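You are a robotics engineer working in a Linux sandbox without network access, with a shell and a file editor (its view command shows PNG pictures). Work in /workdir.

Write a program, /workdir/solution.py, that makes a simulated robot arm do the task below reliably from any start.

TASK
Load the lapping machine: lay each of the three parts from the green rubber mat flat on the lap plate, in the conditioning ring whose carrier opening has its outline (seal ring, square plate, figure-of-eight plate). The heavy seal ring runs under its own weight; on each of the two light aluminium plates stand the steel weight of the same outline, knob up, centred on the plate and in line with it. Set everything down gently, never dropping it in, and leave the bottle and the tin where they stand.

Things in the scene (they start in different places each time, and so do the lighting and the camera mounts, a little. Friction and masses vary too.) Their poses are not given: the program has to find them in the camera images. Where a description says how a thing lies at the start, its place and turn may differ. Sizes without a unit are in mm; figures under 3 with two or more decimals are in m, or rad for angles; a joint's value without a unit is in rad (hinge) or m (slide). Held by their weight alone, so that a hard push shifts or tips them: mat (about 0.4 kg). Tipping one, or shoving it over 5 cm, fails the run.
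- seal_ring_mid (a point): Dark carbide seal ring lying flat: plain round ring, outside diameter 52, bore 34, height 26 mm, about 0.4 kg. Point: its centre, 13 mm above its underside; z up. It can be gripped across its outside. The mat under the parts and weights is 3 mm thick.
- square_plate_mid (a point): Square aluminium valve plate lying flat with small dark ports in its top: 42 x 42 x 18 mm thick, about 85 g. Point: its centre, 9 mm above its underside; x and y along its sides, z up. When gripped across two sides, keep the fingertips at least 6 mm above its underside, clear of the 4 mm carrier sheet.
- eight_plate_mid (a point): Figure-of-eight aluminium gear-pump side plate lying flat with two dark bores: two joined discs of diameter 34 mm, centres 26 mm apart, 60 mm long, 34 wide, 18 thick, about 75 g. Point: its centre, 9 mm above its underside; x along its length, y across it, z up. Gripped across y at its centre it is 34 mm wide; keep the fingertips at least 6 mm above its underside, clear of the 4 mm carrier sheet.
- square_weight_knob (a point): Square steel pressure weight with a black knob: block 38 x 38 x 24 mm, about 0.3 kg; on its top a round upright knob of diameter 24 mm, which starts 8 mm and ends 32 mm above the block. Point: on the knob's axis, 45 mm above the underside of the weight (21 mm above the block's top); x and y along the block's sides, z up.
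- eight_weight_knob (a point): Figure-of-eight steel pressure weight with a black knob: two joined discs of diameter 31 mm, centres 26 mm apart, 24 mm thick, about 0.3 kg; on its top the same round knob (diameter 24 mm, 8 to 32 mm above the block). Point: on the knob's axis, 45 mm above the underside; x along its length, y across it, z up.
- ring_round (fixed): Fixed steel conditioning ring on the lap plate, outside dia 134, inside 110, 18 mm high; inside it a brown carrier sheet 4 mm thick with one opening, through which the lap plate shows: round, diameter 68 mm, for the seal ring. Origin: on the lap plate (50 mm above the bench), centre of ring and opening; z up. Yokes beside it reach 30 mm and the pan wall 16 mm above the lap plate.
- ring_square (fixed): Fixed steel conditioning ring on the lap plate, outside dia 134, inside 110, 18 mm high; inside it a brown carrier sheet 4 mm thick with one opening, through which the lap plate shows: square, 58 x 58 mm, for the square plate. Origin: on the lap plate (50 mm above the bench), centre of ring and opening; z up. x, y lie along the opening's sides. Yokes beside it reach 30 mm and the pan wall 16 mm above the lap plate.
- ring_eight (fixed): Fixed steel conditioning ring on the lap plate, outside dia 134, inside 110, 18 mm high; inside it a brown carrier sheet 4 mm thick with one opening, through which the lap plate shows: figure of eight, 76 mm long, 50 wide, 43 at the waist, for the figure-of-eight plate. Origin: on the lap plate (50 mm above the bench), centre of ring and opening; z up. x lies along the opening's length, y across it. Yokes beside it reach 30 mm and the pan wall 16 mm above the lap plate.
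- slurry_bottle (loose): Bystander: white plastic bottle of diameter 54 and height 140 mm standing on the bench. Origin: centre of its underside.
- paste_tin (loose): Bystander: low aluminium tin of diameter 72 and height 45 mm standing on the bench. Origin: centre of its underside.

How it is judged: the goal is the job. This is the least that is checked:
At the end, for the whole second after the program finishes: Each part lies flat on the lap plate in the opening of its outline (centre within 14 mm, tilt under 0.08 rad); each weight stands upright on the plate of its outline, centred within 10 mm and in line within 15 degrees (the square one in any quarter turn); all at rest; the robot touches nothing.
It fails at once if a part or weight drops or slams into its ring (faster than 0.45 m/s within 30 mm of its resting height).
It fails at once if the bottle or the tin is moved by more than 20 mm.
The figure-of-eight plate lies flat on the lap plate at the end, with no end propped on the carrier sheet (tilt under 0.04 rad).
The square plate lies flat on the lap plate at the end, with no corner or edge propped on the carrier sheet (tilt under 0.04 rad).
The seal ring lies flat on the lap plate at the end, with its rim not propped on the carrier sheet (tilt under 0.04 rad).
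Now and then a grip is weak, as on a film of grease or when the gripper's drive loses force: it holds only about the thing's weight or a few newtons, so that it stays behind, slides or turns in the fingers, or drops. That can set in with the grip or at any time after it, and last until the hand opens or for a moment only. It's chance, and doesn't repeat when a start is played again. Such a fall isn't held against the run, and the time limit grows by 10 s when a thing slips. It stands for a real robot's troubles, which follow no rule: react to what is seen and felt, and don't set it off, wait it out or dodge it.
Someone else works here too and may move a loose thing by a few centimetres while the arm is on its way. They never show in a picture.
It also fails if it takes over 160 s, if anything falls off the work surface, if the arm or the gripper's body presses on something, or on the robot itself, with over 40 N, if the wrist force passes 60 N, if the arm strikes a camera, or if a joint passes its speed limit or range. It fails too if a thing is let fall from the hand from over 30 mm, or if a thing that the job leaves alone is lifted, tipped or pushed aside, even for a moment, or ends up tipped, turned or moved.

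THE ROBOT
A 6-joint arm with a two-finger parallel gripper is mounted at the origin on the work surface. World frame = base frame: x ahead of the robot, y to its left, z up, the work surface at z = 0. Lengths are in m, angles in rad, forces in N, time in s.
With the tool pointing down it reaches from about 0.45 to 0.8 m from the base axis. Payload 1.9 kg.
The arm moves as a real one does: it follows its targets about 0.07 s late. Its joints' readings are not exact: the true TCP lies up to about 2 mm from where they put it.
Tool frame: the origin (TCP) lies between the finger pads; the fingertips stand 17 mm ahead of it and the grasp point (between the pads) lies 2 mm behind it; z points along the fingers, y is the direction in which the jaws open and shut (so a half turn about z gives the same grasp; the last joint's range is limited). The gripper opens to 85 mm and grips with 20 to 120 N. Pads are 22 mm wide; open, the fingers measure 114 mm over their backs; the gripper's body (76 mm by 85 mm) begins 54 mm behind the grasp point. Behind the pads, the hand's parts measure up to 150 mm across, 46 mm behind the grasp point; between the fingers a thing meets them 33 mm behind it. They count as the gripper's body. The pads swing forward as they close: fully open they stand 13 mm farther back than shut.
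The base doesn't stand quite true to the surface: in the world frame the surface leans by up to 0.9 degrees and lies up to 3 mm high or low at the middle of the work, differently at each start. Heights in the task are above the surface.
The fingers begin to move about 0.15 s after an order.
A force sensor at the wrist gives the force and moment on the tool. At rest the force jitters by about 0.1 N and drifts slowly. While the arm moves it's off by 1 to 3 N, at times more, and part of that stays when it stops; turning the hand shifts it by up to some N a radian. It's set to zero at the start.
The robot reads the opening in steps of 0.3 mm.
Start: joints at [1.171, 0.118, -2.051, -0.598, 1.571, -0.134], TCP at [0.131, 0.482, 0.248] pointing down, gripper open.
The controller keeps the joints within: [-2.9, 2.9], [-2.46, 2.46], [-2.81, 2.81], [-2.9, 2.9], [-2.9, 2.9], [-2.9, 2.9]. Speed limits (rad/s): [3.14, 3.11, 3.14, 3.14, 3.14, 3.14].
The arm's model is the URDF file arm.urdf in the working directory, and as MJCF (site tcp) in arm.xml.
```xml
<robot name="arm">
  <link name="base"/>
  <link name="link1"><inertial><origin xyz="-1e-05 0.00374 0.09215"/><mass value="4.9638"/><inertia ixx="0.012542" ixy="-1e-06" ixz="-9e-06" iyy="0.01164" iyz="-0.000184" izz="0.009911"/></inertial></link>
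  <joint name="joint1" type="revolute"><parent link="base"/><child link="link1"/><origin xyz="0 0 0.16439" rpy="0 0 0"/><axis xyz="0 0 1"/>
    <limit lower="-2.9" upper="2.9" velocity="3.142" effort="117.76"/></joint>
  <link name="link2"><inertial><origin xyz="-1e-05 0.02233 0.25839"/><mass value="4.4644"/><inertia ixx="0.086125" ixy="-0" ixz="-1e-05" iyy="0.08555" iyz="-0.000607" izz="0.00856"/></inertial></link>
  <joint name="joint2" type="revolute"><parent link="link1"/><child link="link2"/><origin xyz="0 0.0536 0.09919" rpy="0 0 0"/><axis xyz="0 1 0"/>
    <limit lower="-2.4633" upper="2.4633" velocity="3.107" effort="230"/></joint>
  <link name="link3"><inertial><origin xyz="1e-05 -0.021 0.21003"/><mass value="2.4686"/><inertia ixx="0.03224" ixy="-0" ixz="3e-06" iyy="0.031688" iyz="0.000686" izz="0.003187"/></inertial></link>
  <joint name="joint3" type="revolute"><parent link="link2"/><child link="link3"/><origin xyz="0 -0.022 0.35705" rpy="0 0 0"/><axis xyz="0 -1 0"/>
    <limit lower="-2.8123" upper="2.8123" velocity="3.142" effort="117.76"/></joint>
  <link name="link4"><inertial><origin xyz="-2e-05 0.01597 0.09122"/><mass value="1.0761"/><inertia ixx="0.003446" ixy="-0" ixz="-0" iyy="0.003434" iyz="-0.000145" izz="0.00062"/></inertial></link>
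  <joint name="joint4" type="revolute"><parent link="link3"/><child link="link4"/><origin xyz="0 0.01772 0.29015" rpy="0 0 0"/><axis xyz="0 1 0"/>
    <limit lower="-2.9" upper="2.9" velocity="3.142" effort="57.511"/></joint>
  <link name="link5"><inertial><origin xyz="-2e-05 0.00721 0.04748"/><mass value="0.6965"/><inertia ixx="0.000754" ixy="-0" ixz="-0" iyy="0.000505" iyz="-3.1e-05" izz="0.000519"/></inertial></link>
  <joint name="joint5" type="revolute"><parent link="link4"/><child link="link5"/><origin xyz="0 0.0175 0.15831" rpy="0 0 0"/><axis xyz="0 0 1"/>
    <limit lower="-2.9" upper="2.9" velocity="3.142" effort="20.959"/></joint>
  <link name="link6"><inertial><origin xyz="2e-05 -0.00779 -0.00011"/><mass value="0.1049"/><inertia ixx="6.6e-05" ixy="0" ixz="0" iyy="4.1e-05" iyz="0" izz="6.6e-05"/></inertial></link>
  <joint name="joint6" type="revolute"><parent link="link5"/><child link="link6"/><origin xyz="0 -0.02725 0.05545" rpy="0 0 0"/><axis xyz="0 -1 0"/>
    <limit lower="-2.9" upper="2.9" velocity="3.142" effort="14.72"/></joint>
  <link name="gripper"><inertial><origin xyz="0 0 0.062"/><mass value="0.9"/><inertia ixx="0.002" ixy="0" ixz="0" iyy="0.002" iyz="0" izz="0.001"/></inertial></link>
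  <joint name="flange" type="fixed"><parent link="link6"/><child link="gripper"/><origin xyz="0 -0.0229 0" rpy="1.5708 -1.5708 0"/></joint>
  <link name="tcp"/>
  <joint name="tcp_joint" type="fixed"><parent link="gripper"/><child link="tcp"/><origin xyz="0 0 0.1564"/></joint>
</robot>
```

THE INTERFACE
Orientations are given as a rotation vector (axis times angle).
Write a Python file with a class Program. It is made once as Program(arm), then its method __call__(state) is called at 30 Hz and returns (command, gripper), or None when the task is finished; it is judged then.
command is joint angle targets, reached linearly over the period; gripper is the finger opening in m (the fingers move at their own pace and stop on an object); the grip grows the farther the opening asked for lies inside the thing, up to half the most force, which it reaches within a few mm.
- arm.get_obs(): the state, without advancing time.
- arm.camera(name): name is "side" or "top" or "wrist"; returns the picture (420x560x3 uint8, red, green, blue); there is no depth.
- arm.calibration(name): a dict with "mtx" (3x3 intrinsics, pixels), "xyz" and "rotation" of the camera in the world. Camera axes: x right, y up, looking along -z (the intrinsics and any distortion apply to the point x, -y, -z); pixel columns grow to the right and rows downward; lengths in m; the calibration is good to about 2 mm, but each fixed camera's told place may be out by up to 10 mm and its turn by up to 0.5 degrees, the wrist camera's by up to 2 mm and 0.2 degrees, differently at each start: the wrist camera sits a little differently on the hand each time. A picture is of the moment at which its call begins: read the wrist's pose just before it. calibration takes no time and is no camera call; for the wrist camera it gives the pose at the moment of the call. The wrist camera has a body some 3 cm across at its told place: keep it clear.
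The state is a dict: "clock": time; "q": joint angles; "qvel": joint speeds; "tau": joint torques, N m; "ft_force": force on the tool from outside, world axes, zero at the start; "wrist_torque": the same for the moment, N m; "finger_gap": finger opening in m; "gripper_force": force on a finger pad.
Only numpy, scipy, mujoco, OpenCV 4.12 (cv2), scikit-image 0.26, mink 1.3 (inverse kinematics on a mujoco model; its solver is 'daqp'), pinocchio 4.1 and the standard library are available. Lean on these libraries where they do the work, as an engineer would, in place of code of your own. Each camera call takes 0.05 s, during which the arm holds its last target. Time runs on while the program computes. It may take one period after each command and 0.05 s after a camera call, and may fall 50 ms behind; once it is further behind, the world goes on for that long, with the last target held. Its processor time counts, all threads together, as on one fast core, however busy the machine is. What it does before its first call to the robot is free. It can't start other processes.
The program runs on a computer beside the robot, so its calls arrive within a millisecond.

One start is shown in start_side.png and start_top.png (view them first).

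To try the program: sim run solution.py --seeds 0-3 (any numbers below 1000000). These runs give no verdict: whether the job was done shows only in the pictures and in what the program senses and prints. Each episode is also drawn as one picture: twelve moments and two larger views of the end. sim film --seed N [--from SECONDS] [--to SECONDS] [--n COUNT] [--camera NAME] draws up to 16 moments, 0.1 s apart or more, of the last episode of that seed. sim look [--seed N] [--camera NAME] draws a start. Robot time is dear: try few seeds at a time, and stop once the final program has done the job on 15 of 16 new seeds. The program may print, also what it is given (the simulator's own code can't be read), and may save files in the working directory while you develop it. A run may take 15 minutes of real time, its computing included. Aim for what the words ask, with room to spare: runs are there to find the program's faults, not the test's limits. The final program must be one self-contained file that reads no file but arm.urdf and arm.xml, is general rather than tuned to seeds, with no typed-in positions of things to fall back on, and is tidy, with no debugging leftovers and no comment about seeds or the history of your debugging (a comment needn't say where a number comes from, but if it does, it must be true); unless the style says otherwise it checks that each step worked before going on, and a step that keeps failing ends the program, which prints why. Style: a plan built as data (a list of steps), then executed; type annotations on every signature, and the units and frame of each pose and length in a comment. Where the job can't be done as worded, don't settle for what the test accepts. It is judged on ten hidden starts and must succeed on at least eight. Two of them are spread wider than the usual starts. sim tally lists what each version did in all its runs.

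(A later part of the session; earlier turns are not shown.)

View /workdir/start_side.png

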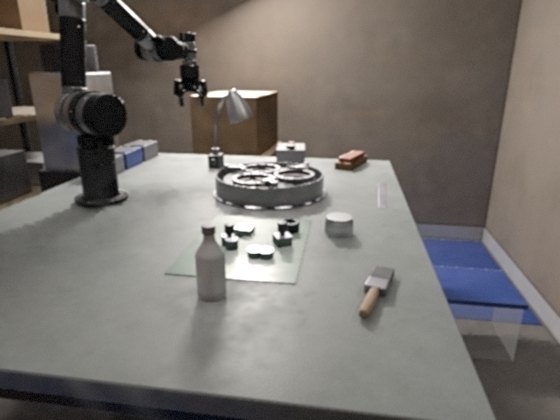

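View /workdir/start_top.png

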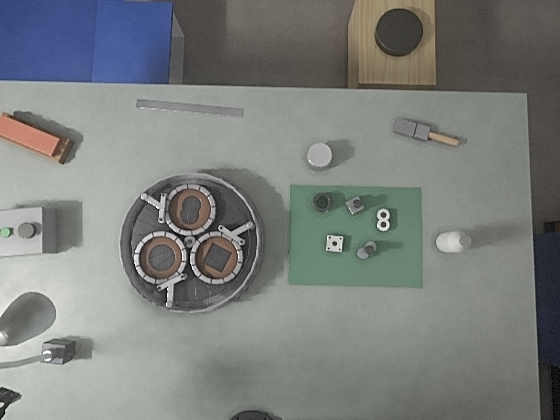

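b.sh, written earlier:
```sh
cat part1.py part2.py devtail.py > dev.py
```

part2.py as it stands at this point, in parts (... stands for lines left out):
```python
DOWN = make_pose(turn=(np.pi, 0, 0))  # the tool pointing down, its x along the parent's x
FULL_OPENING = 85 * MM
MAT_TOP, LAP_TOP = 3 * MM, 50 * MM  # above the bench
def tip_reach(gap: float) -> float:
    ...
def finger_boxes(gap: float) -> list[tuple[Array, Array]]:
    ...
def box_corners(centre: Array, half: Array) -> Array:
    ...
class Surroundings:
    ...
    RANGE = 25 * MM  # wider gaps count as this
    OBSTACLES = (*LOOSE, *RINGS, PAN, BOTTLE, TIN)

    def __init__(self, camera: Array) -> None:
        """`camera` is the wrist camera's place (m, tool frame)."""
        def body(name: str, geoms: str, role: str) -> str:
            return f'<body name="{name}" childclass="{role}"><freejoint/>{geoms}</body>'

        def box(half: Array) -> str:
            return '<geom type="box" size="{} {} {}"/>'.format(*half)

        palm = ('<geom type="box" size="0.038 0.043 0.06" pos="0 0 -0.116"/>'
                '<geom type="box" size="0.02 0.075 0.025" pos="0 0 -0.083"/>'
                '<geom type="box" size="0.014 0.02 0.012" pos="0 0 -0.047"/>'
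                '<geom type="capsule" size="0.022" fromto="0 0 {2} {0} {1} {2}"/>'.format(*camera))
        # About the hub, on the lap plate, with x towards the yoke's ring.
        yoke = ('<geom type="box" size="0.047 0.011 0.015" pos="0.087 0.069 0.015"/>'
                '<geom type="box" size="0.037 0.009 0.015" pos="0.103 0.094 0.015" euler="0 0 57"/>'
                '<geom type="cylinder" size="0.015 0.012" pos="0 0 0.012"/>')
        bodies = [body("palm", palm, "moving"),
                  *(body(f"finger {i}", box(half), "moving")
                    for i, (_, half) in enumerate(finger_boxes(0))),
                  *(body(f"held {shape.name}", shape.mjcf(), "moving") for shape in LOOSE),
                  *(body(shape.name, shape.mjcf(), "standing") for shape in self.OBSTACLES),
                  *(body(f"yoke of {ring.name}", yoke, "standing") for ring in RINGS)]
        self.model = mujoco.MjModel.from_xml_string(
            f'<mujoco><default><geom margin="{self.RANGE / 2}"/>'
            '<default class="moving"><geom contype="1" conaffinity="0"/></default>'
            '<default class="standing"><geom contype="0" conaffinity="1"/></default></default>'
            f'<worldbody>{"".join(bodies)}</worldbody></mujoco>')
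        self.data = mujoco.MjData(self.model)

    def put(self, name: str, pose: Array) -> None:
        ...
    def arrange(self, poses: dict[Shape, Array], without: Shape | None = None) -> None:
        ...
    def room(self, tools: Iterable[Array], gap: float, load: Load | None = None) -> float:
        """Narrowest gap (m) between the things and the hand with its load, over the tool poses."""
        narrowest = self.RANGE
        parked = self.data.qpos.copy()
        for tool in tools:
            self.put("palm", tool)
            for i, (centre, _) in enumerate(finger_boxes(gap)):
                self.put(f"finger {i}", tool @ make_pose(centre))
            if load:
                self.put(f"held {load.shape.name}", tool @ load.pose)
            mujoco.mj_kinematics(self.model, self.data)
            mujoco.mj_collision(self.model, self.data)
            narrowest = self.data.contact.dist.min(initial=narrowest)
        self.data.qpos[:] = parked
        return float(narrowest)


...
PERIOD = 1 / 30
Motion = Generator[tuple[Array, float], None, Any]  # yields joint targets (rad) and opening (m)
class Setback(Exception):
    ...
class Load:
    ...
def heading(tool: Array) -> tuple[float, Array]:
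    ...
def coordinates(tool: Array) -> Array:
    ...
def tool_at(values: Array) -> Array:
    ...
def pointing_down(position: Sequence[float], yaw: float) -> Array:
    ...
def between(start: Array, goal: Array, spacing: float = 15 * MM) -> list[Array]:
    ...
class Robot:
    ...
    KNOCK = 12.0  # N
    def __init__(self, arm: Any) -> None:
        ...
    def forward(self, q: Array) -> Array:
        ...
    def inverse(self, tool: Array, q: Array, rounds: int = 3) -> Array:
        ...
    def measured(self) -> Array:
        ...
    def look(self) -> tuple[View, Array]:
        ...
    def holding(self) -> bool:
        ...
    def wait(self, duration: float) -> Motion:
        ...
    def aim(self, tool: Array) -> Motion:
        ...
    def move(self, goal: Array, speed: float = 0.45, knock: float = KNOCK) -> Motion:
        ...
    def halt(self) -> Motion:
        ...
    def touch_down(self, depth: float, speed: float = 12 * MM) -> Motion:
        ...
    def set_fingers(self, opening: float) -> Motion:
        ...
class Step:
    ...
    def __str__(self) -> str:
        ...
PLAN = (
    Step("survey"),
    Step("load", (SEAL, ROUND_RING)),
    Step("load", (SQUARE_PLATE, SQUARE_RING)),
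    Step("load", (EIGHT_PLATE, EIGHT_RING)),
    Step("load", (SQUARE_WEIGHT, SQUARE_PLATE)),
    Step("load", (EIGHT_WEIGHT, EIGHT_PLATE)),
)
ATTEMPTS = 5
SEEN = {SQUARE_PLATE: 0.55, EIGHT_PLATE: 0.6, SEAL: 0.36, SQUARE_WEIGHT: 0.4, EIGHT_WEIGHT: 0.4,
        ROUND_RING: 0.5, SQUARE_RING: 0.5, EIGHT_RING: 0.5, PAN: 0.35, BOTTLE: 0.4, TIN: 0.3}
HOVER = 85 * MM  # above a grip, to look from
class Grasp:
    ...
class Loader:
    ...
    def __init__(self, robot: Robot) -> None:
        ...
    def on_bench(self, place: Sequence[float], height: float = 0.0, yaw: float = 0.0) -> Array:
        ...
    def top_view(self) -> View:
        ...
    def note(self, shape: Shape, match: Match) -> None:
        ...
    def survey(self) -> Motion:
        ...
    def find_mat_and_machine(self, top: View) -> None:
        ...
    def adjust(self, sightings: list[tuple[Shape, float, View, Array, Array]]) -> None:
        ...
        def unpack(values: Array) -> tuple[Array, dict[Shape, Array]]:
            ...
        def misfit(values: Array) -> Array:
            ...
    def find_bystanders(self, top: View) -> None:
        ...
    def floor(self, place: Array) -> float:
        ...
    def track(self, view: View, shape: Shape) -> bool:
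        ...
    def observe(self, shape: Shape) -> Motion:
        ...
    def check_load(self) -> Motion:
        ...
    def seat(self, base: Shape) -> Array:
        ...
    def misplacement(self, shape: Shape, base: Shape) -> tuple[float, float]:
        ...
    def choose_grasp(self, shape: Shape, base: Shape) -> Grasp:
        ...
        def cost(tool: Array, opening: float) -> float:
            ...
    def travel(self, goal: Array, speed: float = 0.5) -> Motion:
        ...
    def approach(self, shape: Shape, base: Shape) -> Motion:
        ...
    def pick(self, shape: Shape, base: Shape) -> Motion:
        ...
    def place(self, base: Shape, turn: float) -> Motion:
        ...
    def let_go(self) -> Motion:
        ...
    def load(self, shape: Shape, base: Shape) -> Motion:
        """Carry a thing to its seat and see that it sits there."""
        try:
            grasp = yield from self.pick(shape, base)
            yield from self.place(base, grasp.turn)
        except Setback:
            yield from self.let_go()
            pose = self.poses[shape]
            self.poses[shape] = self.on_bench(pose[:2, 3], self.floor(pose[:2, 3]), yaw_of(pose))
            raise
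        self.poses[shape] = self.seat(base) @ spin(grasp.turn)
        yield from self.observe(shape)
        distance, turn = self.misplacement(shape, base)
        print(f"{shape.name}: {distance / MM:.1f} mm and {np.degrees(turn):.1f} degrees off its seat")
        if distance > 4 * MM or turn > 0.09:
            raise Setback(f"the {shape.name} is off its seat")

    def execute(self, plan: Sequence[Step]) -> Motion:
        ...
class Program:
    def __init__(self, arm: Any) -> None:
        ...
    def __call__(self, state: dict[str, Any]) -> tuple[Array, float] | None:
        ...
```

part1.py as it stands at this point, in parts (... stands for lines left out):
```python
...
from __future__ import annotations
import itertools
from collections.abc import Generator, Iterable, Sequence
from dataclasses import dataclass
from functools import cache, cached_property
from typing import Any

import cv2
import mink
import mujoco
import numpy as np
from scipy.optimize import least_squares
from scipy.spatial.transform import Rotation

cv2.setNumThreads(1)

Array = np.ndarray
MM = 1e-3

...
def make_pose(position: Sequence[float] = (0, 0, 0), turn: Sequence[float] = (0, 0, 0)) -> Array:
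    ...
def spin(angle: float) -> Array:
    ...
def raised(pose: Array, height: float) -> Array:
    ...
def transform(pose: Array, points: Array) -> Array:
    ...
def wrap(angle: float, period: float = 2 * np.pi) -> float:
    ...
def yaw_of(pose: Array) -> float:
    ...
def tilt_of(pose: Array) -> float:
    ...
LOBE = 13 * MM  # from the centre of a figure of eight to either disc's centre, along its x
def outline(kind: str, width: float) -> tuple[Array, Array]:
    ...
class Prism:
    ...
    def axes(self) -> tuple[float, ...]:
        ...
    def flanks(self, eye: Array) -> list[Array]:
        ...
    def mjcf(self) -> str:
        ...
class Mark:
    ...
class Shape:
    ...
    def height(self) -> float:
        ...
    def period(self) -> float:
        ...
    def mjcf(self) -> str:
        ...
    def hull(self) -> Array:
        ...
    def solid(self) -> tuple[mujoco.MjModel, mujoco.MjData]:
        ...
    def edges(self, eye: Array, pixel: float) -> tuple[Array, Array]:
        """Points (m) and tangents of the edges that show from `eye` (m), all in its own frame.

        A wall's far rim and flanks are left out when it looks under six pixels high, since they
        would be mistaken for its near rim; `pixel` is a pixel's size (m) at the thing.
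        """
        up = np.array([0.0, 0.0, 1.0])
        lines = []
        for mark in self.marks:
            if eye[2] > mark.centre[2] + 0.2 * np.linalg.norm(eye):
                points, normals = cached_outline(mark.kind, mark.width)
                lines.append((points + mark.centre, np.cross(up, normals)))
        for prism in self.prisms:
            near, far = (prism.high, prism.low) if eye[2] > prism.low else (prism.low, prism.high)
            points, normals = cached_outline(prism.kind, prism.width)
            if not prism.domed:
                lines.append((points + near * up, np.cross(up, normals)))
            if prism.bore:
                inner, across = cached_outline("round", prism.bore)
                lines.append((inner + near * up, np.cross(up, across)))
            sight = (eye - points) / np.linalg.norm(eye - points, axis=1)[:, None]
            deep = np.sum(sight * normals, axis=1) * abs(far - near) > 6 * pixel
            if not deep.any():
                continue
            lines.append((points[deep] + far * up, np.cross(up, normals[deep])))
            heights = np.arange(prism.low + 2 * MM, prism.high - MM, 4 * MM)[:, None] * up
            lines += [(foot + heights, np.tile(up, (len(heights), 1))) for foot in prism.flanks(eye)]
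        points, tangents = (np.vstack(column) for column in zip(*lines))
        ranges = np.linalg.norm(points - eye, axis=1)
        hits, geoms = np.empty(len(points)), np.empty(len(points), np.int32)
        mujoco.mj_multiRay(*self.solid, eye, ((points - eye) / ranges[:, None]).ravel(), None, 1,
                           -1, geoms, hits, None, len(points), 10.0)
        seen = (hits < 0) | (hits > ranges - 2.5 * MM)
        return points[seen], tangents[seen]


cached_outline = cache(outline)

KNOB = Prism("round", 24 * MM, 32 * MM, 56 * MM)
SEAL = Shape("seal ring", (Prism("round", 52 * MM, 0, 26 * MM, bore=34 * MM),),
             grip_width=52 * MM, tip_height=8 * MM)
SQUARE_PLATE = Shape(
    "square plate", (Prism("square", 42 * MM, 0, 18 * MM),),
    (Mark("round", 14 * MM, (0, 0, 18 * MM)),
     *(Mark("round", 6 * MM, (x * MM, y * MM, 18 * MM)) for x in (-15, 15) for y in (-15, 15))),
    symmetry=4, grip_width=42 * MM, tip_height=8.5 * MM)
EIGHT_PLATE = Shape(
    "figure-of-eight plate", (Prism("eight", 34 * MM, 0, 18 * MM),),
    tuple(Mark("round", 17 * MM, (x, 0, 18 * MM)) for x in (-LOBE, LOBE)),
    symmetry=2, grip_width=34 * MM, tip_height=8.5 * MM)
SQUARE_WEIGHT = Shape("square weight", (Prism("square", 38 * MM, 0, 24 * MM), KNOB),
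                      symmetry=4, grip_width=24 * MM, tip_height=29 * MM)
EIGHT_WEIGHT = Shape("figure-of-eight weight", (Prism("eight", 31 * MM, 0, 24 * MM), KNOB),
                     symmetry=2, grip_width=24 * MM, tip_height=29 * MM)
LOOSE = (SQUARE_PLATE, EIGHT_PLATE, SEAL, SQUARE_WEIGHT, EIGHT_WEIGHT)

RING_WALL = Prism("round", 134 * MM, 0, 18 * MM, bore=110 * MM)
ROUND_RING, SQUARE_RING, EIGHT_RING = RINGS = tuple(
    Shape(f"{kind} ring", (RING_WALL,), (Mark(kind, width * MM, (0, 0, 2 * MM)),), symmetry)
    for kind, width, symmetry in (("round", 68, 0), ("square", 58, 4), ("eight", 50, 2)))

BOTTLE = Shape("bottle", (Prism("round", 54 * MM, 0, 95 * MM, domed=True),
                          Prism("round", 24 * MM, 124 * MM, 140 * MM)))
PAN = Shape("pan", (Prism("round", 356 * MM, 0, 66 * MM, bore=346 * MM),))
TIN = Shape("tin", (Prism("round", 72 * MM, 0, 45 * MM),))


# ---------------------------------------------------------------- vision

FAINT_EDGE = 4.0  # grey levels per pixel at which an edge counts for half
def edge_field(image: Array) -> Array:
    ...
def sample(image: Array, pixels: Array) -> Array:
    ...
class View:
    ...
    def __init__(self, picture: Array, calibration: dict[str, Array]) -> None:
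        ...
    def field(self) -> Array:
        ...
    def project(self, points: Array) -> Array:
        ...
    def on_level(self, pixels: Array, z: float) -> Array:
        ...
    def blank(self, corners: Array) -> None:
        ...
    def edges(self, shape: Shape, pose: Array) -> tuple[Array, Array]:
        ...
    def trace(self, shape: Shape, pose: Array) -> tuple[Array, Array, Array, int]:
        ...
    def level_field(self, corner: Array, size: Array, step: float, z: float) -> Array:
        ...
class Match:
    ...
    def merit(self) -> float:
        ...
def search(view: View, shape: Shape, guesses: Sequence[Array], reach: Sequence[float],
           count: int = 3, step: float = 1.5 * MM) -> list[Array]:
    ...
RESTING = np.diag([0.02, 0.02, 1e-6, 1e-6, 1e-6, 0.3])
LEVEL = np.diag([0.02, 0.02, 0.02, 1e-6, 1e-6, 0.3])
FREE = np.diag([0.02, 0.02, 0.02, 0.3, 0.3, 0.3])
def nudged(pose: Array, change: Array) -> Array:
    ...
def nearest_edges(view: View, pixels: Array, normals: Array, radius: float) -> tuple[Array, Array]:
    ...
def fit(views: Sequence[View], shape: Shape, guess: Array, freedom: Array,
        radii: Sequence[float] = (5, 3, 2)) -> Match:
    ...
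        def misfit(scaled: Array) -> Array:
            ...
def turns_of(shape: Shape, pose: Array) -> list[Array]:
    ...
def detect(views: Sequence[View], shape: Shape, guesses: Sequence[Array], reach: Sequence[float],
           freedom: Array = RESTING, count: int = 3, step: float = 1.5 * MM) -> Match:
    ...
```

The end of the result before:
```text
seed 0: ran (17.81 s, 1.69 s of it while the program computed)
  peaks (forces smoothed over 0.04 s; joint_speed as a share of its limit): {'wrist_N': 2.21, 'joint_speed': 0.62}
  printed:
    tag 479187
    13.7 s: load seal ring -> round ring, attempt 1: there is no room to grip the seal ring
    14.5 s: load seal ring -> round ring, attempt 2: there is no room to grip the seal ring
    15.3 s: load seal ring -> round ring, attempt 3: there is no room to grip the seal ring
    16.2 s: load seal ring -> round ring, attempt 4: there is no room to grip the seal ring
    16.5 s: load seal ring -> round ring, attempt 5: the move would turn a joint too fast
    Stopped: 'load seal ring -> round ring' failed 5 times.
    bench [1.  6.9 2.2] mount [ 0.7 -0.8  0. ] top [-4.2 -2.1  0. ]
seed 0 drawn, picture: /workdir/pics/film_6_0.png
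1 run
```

```bash
cd /workdir; cat > off.py <<'E'
import sys,pickle
exec(open('part1.py').read()+open('part2.py').read())
def debug(*a): pass
np.set_printoptions(precision=4,suppress=True,linewidth=200)
SH={s.name:s for s in Surroundings.OBSTACLES}
def load(tag):
    R=pickle.load(open(f'd/run_{tag}.pk','rb'));V=[]
    for p,c,u,t in R['views']:
        v=View(p,c);v.usable=u;v.t=t;V.append(v)
    return R,V
def draw(v,items,z=2):
    im=v.picture[...,::-1].copy();im[v.usable==0,0]=120
    im=cv2.resize(im,None,fx=z,fy=z,interpolation=cv2.INTER_CUBIC)
    for s,p in items:
        for x in v.trace(s,p)[1]: cv2.circle(im,tuple(np.round((x+.5)*z-.5).astype(int)),1,(0,0,255),-1)
    return im
E
cat > t4.py <<'E'
exec(open('off.py').read())
R,V=load(479187);P={SH[k]:v for k,v in R['poses'].items()}
S=Surroundings(np.array([.082,-.008,-.127]));S.arrange(P,SEAL)
for k,v in P.items(): print(k.name,v[:3,3])
t=P[SEAL]@pointing_down((0,0,.022),0);print(S.room([t],.07),heading(t))
for c in S.data.contact: print([S.model.body(S.model.geom_bodyid[g]).name for g in c.geom],c.dist)
cv2.imwrite('m.png',np.vstack([np.hstack([draw(V[i],P.items(),1) for i in r]) for r in((1,2,3),(4,5,6))]))
E
python3 t4.py | head -40
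```

View /workdir/m.png

```text
pan [0.5825 0.147  0.0038]
round ring [0.5798 0.2299 0.0544]
square ring [0.6555 0.1078 0.0536]
eight ring [0.5121 0.1033 0.0534]
square plate [ 0.4492 -0.2175  0.0041]
figure-of-eight plate [ 0.6074 -0.2831  0.0038]
seal ring [ 0.5297 -0.3193  0.0035]
square weight [ 0.4492 -0.336   0.0033]
figure-of-eight weight [ 0.6161 -0.1582  0.0047]
bottle [ 0.5007 -0.5178 -0.0009]
tin [ 0.7693 -0.2049  0.002 ]
0.025 (np.float64(-0.025885279158899932), array([ 0.0069, -0.001 ,  0.    ]))
```

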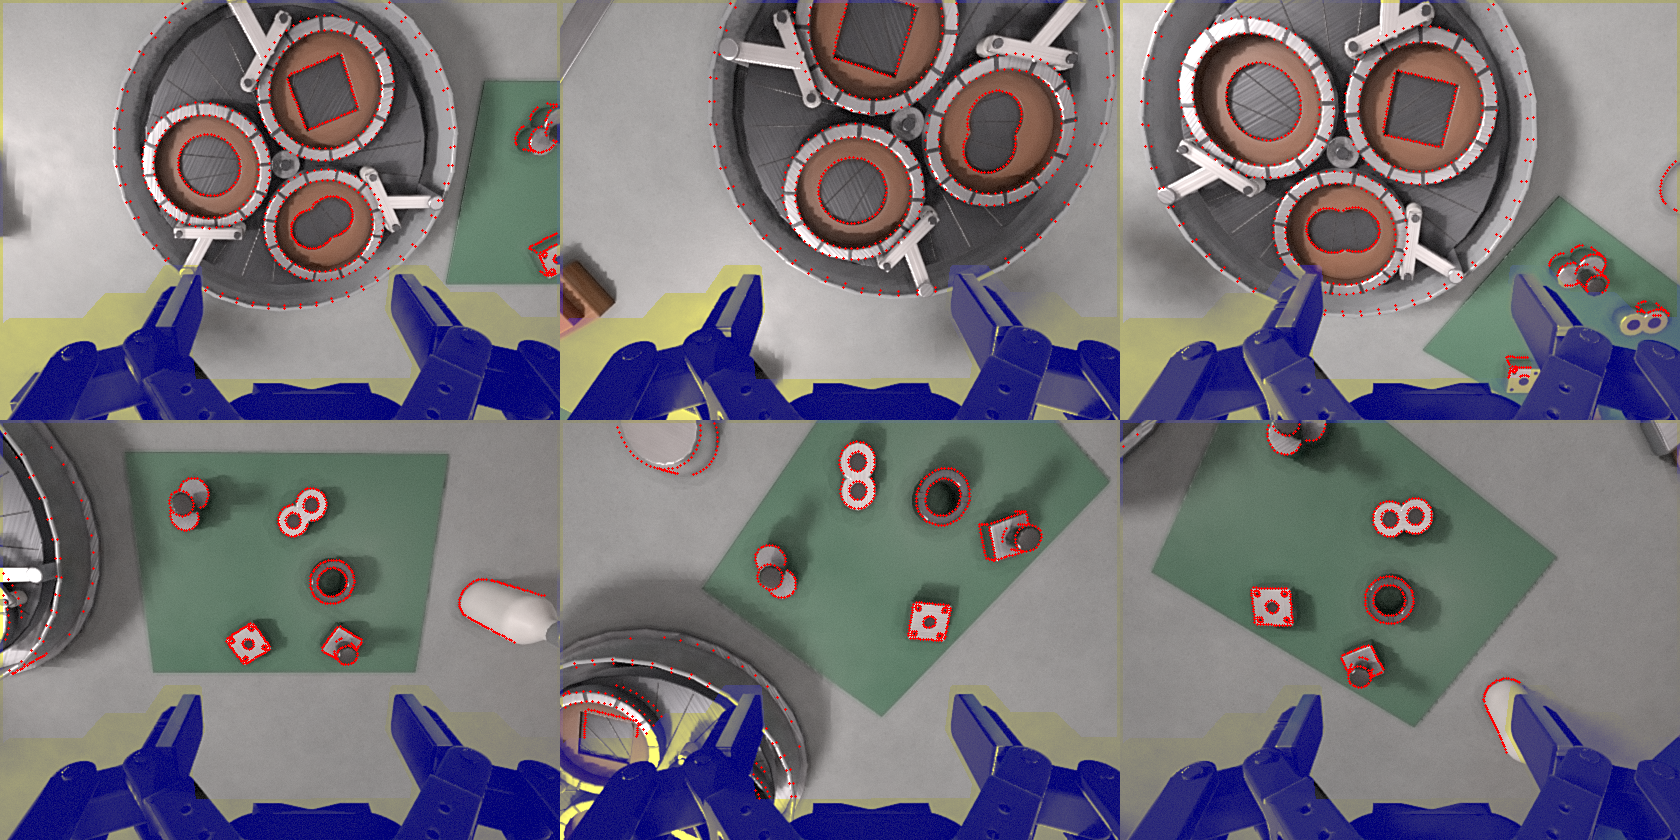

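```bash
cd /workdir; cat > t4.py <<'E'
exec(open('off.py').read())
R,V=load(479187);P={SH[k]:v for k,v in R['poses'].items()}
S=Surroundings(np.array([.082,-.008,-.127]));S.arrange(P,SEAL)
t=P[ROUND_RING]@pointing_down((0,0,.022),0);print(S.room([t],.062),heading(t))
for c in sorted(S.data.contact,key=lambda c:c.dist)[:8]: print([S.model.body(S.model.geom_bodyid[g]).name for g in c.geom],c.dist,c.pos-t[:3,3])
print(S.model.geom_margin[:3], S.model.geom_contype,S.model.geom_conaffinity)
g=S.model.body('round ring').geomadr[0];print(S.model.geom_pos[g:g+4],S.model.geom_quat[g:g+4],S.model.geom_size[g])
E
python3 t4.py | head -40
```

```text
-0.05372961225183482 (np.float64(-0.01962544121732801), array([ 0.0069, -0.001 ,  0.    ]))
['finger 3', 'round ring'] -0.05372961225183482 [-0.0228 -0.0449  0.0022]
['finger 3', 'round ring'] -0.02808395472857633 [ 0.0222 -0.045  -0.0168]
['finger 3', 'round ring'] -0.025807892074059022 [ 0.0221 -0.0451 -0.0043]
['finger 0', 'round ring'] -0.02580789207405896 [ 0.0239  0.0442 -0.0037]
['finger 0', 'round ring'] -0.02580789207405893 [-0.0221  0.0451 -0.0037]
['finger 3', 'round ring'] -0.025807892074058886 [-0.0239 -0.0441 -0.0043]
['finger 3', 'round ring'] 0.007720402494575089 [-0.013  -0.0494 -0.0113]
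['finger 3', 'round ring'] 0.0077204024945750896 [-0.013  -0.0495 -0.0044]
[0.0125 0.0125 0.0125] [1 1 1 1 1 1 1 1 1 1 1 1 1 1 1 1 1 1 1 1 1 1 1 1 1 1 1 1 1 1 1 1 1 1 1 1 1 1 1 1 1 1 0 0 0 0 0 0 0 0 0 0 0 0 0 0 0 0 0 0 0 0 0 0 0 0 0 0 0 0 0 0 0 0 0 0 0 0 0 0 0 0 0 0 0 0 0 0 0 0 0 0 0 0 0 0 0 0 0
 0 0 0 0 0 0 0 0 0 0 0 0 0 0 0 0 0 0 0 0 0 0 0 0 0 0 0 0 0 0 0 0 0 0 0 0 0 0 0 0 0 0 0 0 0 0 0 0 0 0 0 0 0 0 0 0 0 0 0 0 0 0 0 0 0 0 0 0 0 0 0 0 0 0 0 0 0 0 0 0 0 0 0] [0 0 0 0 0 0 0 0 0 0 0 0 0 0 0 0 0 0 0 0 0 0 0 0 0 0 0 0 0 0 0 0 0 0 0 0 0 0 0 0 0 0 1 1 1 1 1 1 1 1 1 1 1 1 1 1 1 1 1 1 1 1 1 1 1 1 1 1 1 1 1 1 1 1 1 1 1 1 1 1 1 1 1 1 1 1 1 1 1 1 1 1 1 1 1 1 1 1 1
 1 1 1 1 1 1 1 1 1 1 1 1 1 1 1 1 1 1 1 1 1 1 1 1 1 1 1 1 1 1 1 1 1 1 1 1 1 1 1 1 1 1 1 1 1 1 1 1 1 1 1 1 1 1 1 1 1 1 1 1 1 1 1 1 1 1 1 1 1 1 1 1 1 1 1 1 1 1 1 1 1 1 1]
[[0.061  0.     0.009 ]
 [0.0589 0.0158 0.009 ]
 [0.0528 0.0305 0.009 ]
 [0.0431 0.0431 0.009 ]] [[1.     0.     0.     0.    ]
 [0.9914 0.     0.     0.1305]
 [0.9659 0.     0.     0.2588]
 [0.9239 0.     0.     0.3827]] [0.006  0.0087 0.009 ]
```

```bash
cd /workdir; python3 - <<'E'
s=open('part2.py').read()
a=s.index("        def body(name");b=s.index("        def box(half")
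s=s[:a]+'''        def body(name: str, geoms: str) -> str:
            return f'<body name="{name}"><freejoint/>{geoms}</body>'

'''+s[b:]
a=s.index("        bodies = [body(");b=s.index("    def put(")
s=s[:a]+'''        moving = [body("palm", palm),
                  *(body(f"finger {i}", box(half)) for i, (_, half) in enumerate(finger_boxes(0))),
                  *(body(f"held {shape.name}", shape.mjcf()) for shape in LOOSE)]
        standing = [*(body(shape.name, shape.mjcf()) for shape in self.OBSTACLES),
                    *(body(f"yoke of {ring.name}", yoke) for ring in RINGS)]
        self.model = mujoco.MjModel.from_xml_string(
            f'<mujoco><worldbody>{"".join(moving + standing)}</worldbody></mujoco>')
        self.data = mujoco.MjData(self.model)
        self.moving_geoms = int(np.sum(self.model.geom_bodyid <= len(moving)))

'''+s[b:]
s=s.replace('''            mujoco.mj_collision(self.model, self.data)
            narrowest = self.data.contact.dist.min(initial=narrowest)
''','''            centres, radii = self.data.geom_xpos, self.model.geom_rbound
            bounds = cdist(centres[:split], centres[split:]) - radii[:split, None] - radii[split:]
            for a, b in np.argwhere(bounds < narrowest).tolist():
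                narrowest = min(narrowest, mujoco.mj_geomDistance(
                    self.model, self.data, a, split + b, self.RANGE, None))
''').replace("        narrowest = self.RANGE\n","        narrowest, split = self.RANGE, self.moving_geoms\n")
s=s.replace('''        except Setback:
            yield from self.let_go()
''','''        except Setback:
            if self.robot.load or self.robot.tool[2, 3] < 0.14:
                yield from self.let_go()
''')
open('part2.py','w').write(s)
s=open('part1.py').read()
s=s.replace("from scipy.spatial.transform","from scipy.spatial.distance import cdist\nfrom scipy.spatial.transform").replace("356 * MM, 0, 66 * MM, bore=346","360 * MM, 0, 66 * MM, bore=348")
open('part1.py','w').write(s)
E
cat > t4.py <<'E'
exec(open('off.py').read())
import time
R,V=load(479187);P={SH[k]:v for k,v in R['poses'].items()}
S=Surroundings(np.array([.082,-.008,-.127]));S.arrange(P,SEAL)
t0=time.time()
print([round(S.room([P[ROUND_RING]@pointing_down((0,0,.022),a)],.062)*1e3,1) for a in np.arange(0,3,.1)],time.time()-t0)
t0=time.time()
print([round(S.room([P[ROUND_RING]@pointing_down((0,0,.022+a),0)],.052,Load(SEAL,np.linalg.inv(pointing_down((0,0,.022),0))))*1e3,1) for a in np.arange(0,.05,.003)],time.time()-t0)
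E
python3 t4.py;  sh b.sh; sim run dev.py --seeds 0
```

```text
[7.7, 7.8, 0.0, 0.0, 7.9, 7.7, 7.8, 7.8, 0.0, 7.9, 7.3, 7.1, 7.1, 0.0, 7.1, 0.0, 7.1, 7.1, 7.1, 7.1, 0.0, 0.0, 7.1, 7.7, 7.7, 7.9, 7.7, 7.8, 7.8, 7.7] 0.03913116455078125
[12.6, 12.6, 12.6, 12.6, 12.9, 13.8, 15.3, 17.2, 19.4, 21.8, 24.3, 25.0, 25.0, 25.0, 25.0, 25.0, 25.0] 0.026839017868041992
seed 0: ran (69.96 s, 2.04 s of it while the program computed)
  peaks (forces smoothed over 0.04 s; joint_speed as a share of its limit): {'wrist_N': 8.52, 'joint_speed': 0.62}
  printed:
    tag 479187
       12.2 grasp seal ring cost 1.28 open 70 room 25.0
       14.7 track v7 square plate s=0.73 vis=1.00 [-0.7  0.  -0. ] [-0.  -0.   0.1]
       14.7 track v7 figure-of-eight plate s=0.91 vis=1.00 [ 0.1 -0.3 -0. ] [-0.  0.  0.]
       14.7 track v7 square weight s=0.56 vis=1.00 [-1.  -0.5 -0. ] [-0.  -0.  -0.3]
       14.7 track v7 seal ring s=0.48 vis=1.00 [ 0.1 -1.  -0. ] [ -0.   -0.  -13.7]
       14.7 grasp seal ring cost 1.19 open 70 room 25.0
       15.5 track v8 figure-of-eight plate s=0.92 vis=1.00 [-0.1  0.2 -0. ] [-0. -0. -0.]
       15.5 track v8 square weight s=0.57 vis=1.00 [-0.   0.3 -0. ] [-0.   0.  -0.2]
       15.5 track v8 seal ring s=0.48 vis=1.00 [ 0.1  0.5 -0. ] [ -0.   -0.  -12.3]
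       15.5 grasp seal ring cost 1.11 open 70 room 25.0
       16.3 track v9 figure-of-eight plate s=0.92 vis=1.00 [ 0.   0.2 -0. ] [0. 0. 0.]
       16.3 track v9 square weight s=0.54 vis=1.00 [ 0.1  0.2 -0. ] [-0.   0.   0.2]
       16.3 track v9 seal ring s=0.46 vis=1.00 [ 0.1 -0.1  0. ] [ -0.   -0.  -14.3]
       16.3 grasp seal ring cost 1.16 open 70 room 25.0
       17.1 track v10 figure-of-eight plate s=0.92 vis=1.00 [ 0.   0.3 -0. ] [0.  0.  0.1]
       17.1 track v10 square weight s=0.54 vis=1.00 [ 0.1  0.2 -0. ] [-0.  -0.   0.1]
       17.1 track v10 seal ring s=0.53 vis=1.00 [ 0.1  0.2 -0. ] [-0.  -0.   7.3]
       18.2 track v11 figure-of-eight plate s=0.88 vis=1.00 [-0.1 -0.2  0. ] [ 0.  0. -0.]
       18.2 track v11 seal ring s=0.48 vis=1.00 [-0.2 -0.6 -0. ] [-0.   0.  -8.8]
       19.8 closed gap 49.6 F 62.5 [ 1.2 -1.2  0.5]
       20.2 held v12 seal ring s=0.50 vis=0.74 [-1.9  0.8  2.7] [ 0.  -1.7  1.4]
       24.0 held v13 seal ring s=0.51 vis=0.73 [-0.9  0.3  1. ] [-0.  -0.4  1.1]
       25.2 touch True dz 1.1 [ 0.1 -1.5  1.7]
       26.6 track v14 seal ring s=0.56 vis=1.00 [0.1 0.5 0. ] [-0.  -0.  -1.2]
    seal ring: 0.5 mm and 0.0 degrees off its seat
       26.6 grasp square plate cost 0.79 open 60 room 25.0
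       29.0 track v15 square plate s=0.78 vis=1.00 [ 0.1 -2.1 -0. ] [ 0.  -0.   0.2]
       30.1 track v16 square plate s=0.78 vis=1.00 [-0.2 -0.2 -0. ] [ 0. -0.  0.]
       31.4 closed gap 40.5 F 62.0 [ 0.6 -0.2 -0.6]
       31.8 held v17 square plate s=0.70 vis=0.73 [ 0.   0.1 -0.3] [0.  0.8 0.1]
       34.7 held v18 square plate s=0.88 vis=0.73 [-0.   0.2 -0.3] [ 0.   0.8 -0.1]
       36.1 touch True dz -0.7 [ 0.3 -0.3  2.5]
       37.4 track v19 square plate s=0.85 vis=1.00 [ 0.4  0.4 -0. ] [ 0.  -0.   0.2]
    square plate: 0.6 mm and 0.2 degrees off its seat
       37.4 grasp figure-of-eight plate cost 0.63 open 52 room 25.0
       39.5 track v20 figure-of-eight plate s=0.92 vis=1.00 [-0.6  1.  -0. ] [ 0.  -0.  -0.2]
       40.7 track v21 figure-of-eight plate s=0.72 vis=1.00 [-0.6  0.1 -0. ] [0.  0.  0.3]
       41.9 closed gap 32.2 F 63.8 [ 0.6 -1.9 -1. ]
       42.3 held v22 figure-of-eight plate s=0.74 vis=0.66 [ 0.8  0.2 -1.1] [-0.  -0.   0.5]
       45.3 held v23 figure-of-eight plate s=0.74 vis=0.66 [ 1.1  0.1 -1.5] [0.  0.1 0.5]
       46.7 touch True dz -0.3 [-1.4 -1.9  8.7]
       48.0 track v24 figure-of-eight plate s=0.92 vis=1.00 [ 1.3 -0.6  0. ] [ 0.   0.  -0.3]
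    figure-of-eight plate: 1.4 mm and 0.3 degrees off its seat
       48.0 grasp square weight cost 0.37 open 42 room 25.0
       50.2 track v25 square weight s=0.54 vis=1.00 [ 1.5 -0.3 -0. ] [ 0.   0.  -1.4]
       51.1 track v26 square weight s=0.50 vis=1.00 [-0.8 -0.1 -0. ] [-0.  -0.   1.8]
       53.0 closed gap 22.2 F 59.0 [-0.4 -1.1  3. ]
       53.4 held v27 square weight s=0.40 vis=0.47 [-0.8  0.3  2.2] [-0.   1.  -0.8]
       56.4 held v28 square weight s=0.63 vis=0.48 [-1.   0.4  2.1] [-0.   0.7 -0.4]
       57.7 touch True dz 0.6 [-0.1 -1.2  1.1]
       59.0 track v29 square weight s=0.55 vis=1.00 [ 0.   0.2 -0. ] [-0. -0.  0.]
    square weight: 0.2 mm and 0.0 degrees off its seat
       59.0 grasp figure-of-eight weight cost 0.23 open 42 room 25.0
       60.8 track v30 figure-of-eight weight s=0.60 vis=1.00 [-1.7  0.1 -0. ] [-0.   0.   1.4]
       61.7 track v31 figure-of-eight weight s=0.52 vis=1.00 [-0.4 -0.2 -0. ] [-0.   0.  -0.1]
       63.5 closed gap 22.2 F 59.2 [-0.  -0.8  2.8]
       63.9 held v32 figure-of-eight weight s=0.49 vis=0.51 [-0.   0.2  0.1] [ 0.   0.7 -0.9]
       66.0 held v33 figure-of-eight weight s=0.46 vis=0.53 [-1.3  1.   4.2] [ 0.   0.7 -0.8]
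       67.3 touch True dz 0.5 [-0.3 -1.2  4. ]
       68.6 track v34 figure-of-eight weight s=0.50 vis=1.00 [ 0.7  0.3 -0. ] [ 0.   0.  -0.6]
    figure-of-eight weight: 0.8 mm and 0.6 degrees off its seat
    68.6 s: the machine is loaded.
    bench [0.9 7.  2.4] mount [ 0.7 -0.8  0. ] top [-4.2 -2.1  0. ]
seed 0 drawn, picture: /workdir/pics/film_7_0.png
1 run
```

View /workdir/pics/film_7_0.png

```bash
cd /workdir; cat > ev.py <<'E'
exec(open('off.py').read())
R,V=load(sys.argv[1]);out=[]
for i in map(int,sys.argv[2:]):
    it=[(SH[e[1]],e[3]) for e in R['ev'] if e[2]==i]
    im=draw(V[i],it,2)[250:790,290:830] if 'Z' in __import__('os').environ else draw(V[i],it,1)
    cv2.putText(im,f'v{i} {V[i].t:.1f}',(5,20),0,.7,(0,255,255),2);out.append(im)
while len(out)%3: out.append(0*out[0])
cv2.imwrite('m.png',np.vstack([np.hstack(out[i:i+3]) for i in range(0,len(out),3)]))
E
Z=1 python3 ev.py 479187 11 12 13 14 18 23 28 33 34
```

View /workdir/m.png

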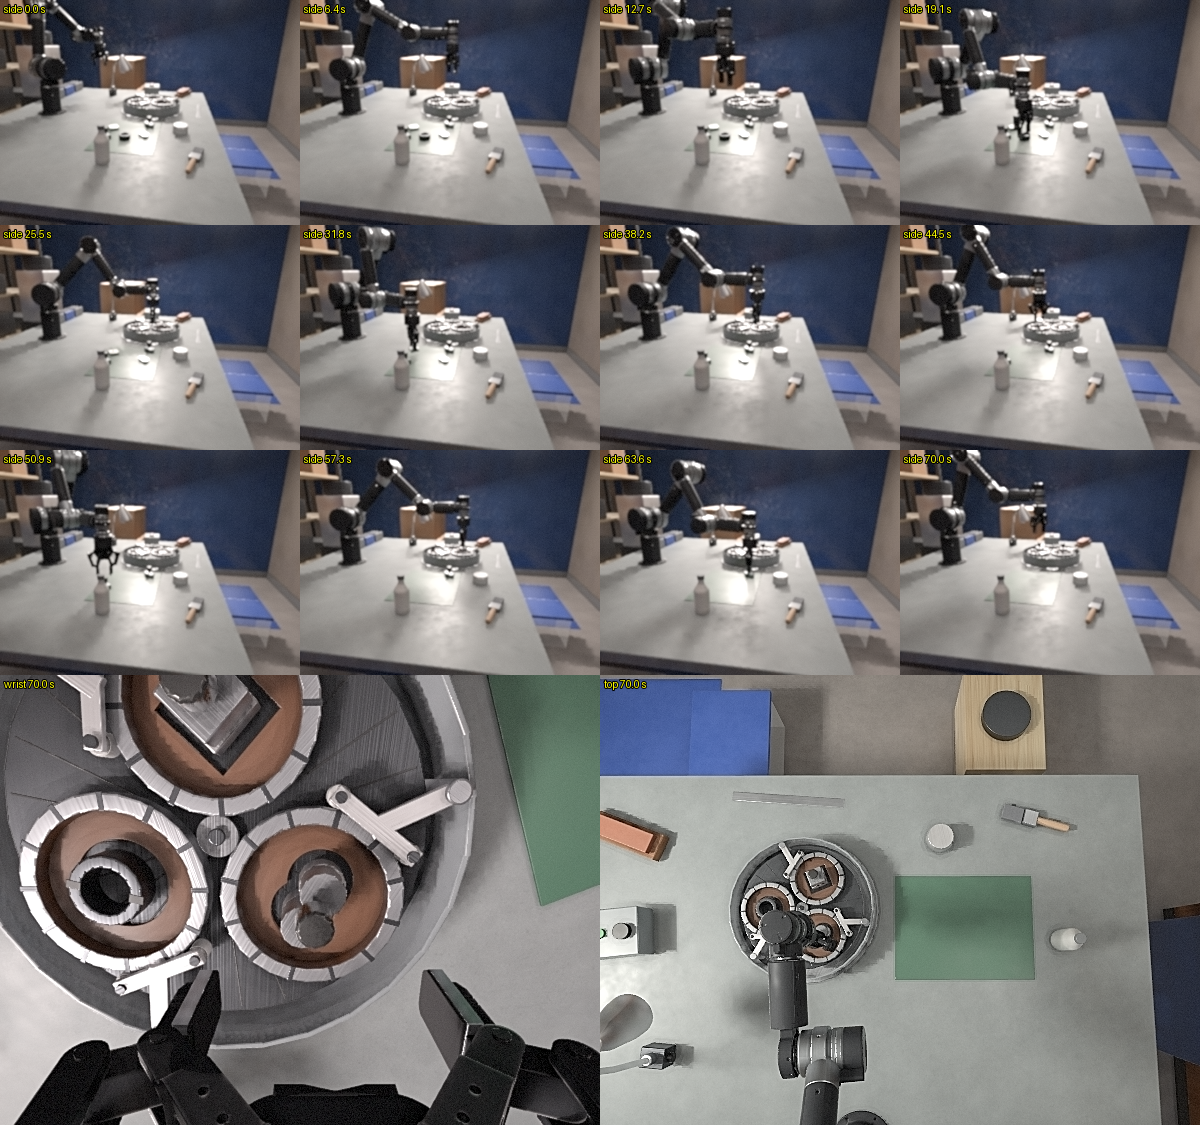

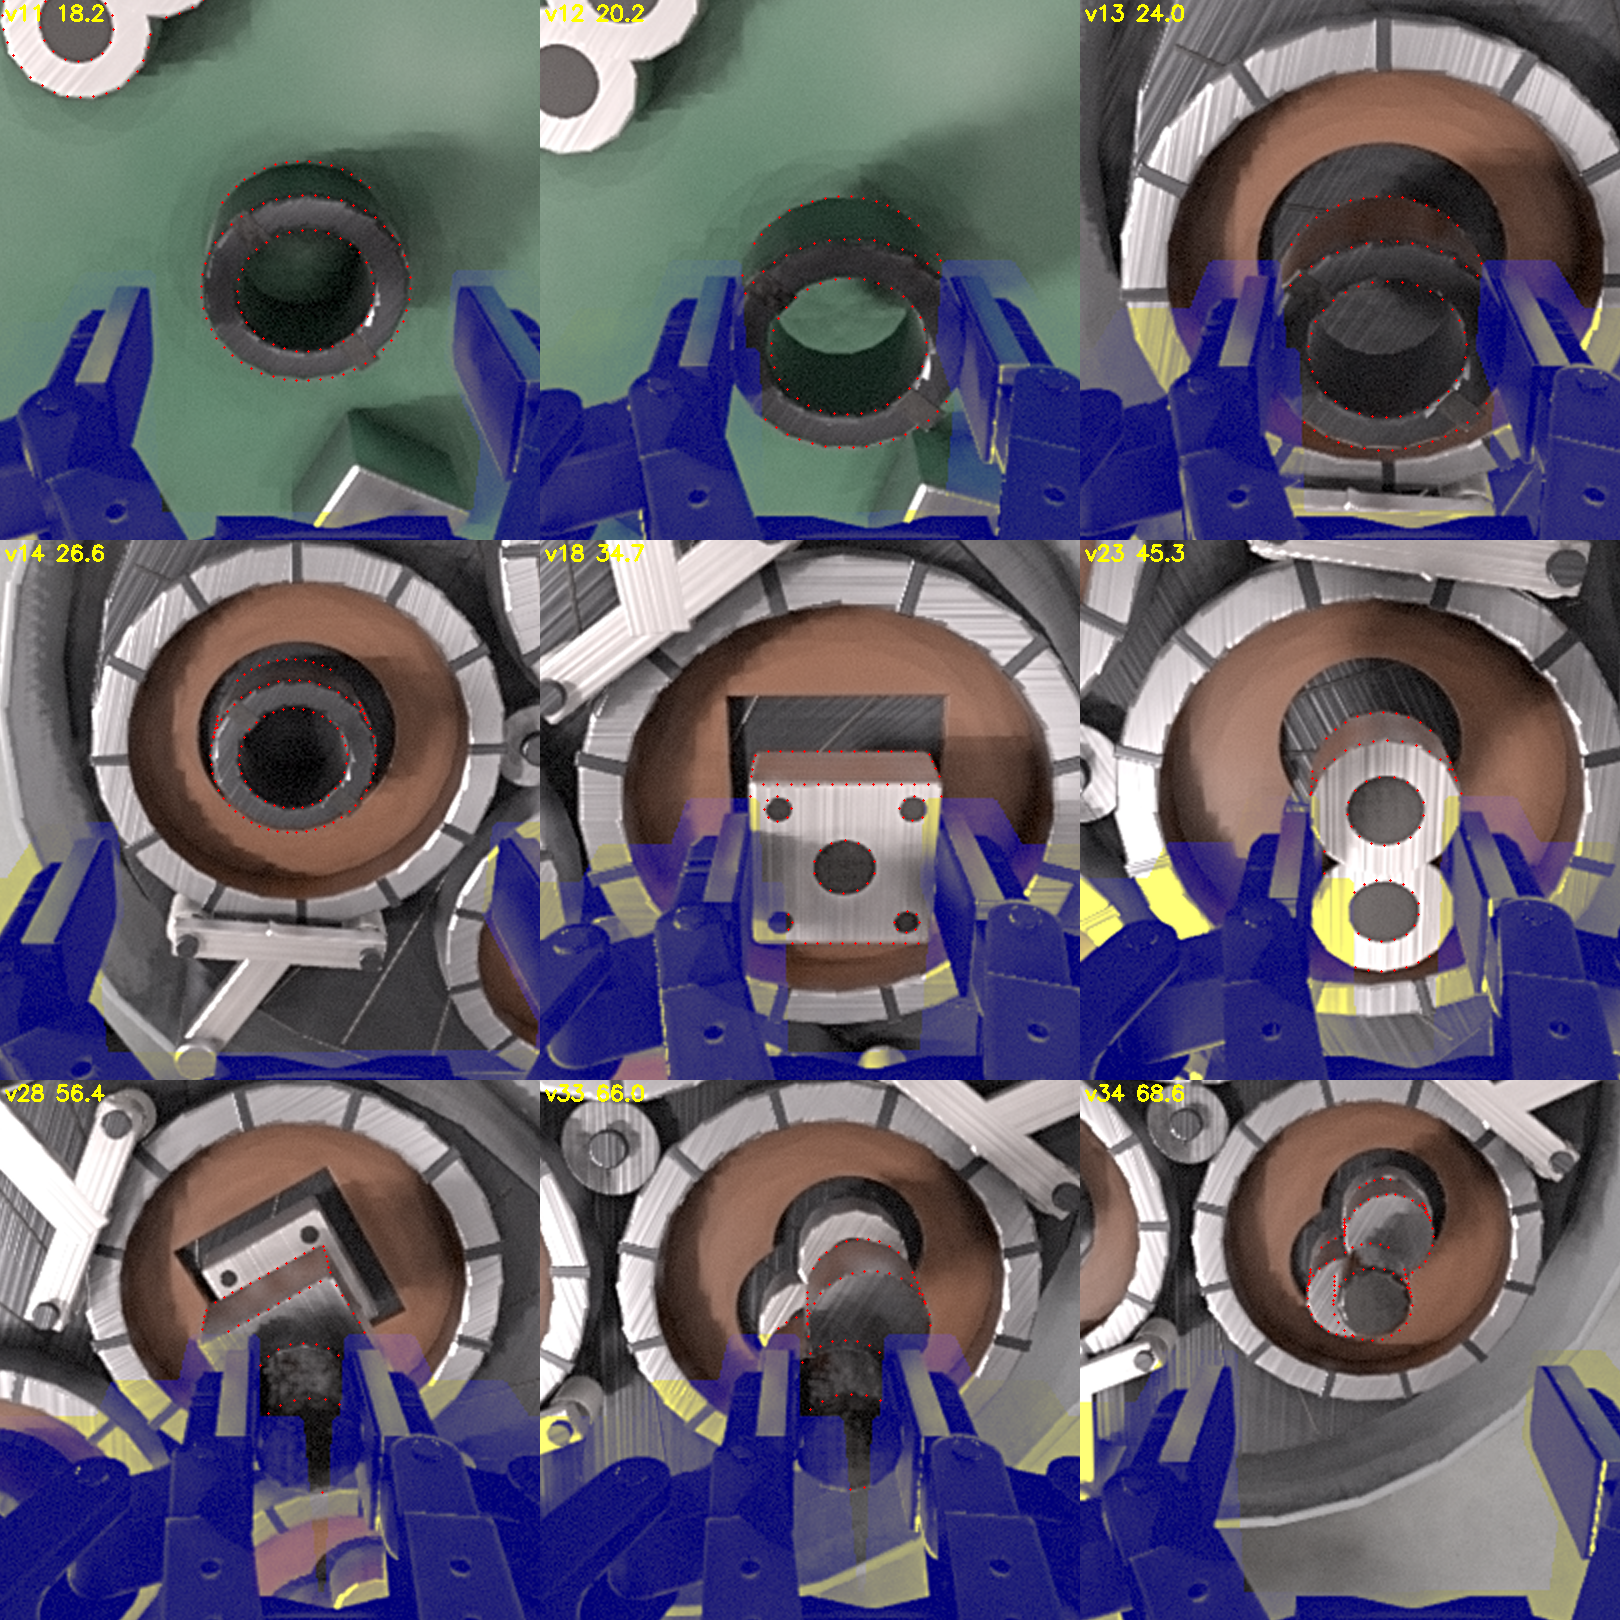

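```bash
cd /workdir; cat > t4.py <<'E'
exec(open('off.py').read())
import time
R,V=load(479187);P={SH[k]:v for k,v in R['poses'].items()}
S=Surroundings(np.array([.082,-.008,-.127]));S.arrange(P,SEAL)
for tol,it in((1e-6,35),(1e-5,35),(1e-4,35),(1e-7,200),(1e-9,200)):
  S.model.opt.ccd_tolerance=tol;S.model.opt.ccd_iterations=it
  r=np.array([S.room([P[ROUND_RING]@pointing_down((0,0,.022),a)],.062)*1e3 for a in np.arange(0,6,.01)]);print(tol,it,(r<6).sum(),r.min(),r.max())
S.model.opt.ccd_tolerance=1e-6
rng=np.random.default_rng(0)
r=np.array([S.room([P[ROUND_RING]@pointing_down((0,0,.022),a)@make_pose(turn=(.003,.002,0))],.062)*1e3 for a in np.arange(0,6,.01)]);print((r<6).sum(),r.min(),r.max())
E
python3 t4.py
```

```text
1e-06 35 250 0.0 7.954362884701976
1e-05 35 250 0.0 7.954362884701976
0.0001 35 250 0.0 7.954362884701976
1e-07 200 251 0.0 7.954362884701976
1e-09 200 271 0.0 7.954362884701976
239 0.0 7.925058665903893
```

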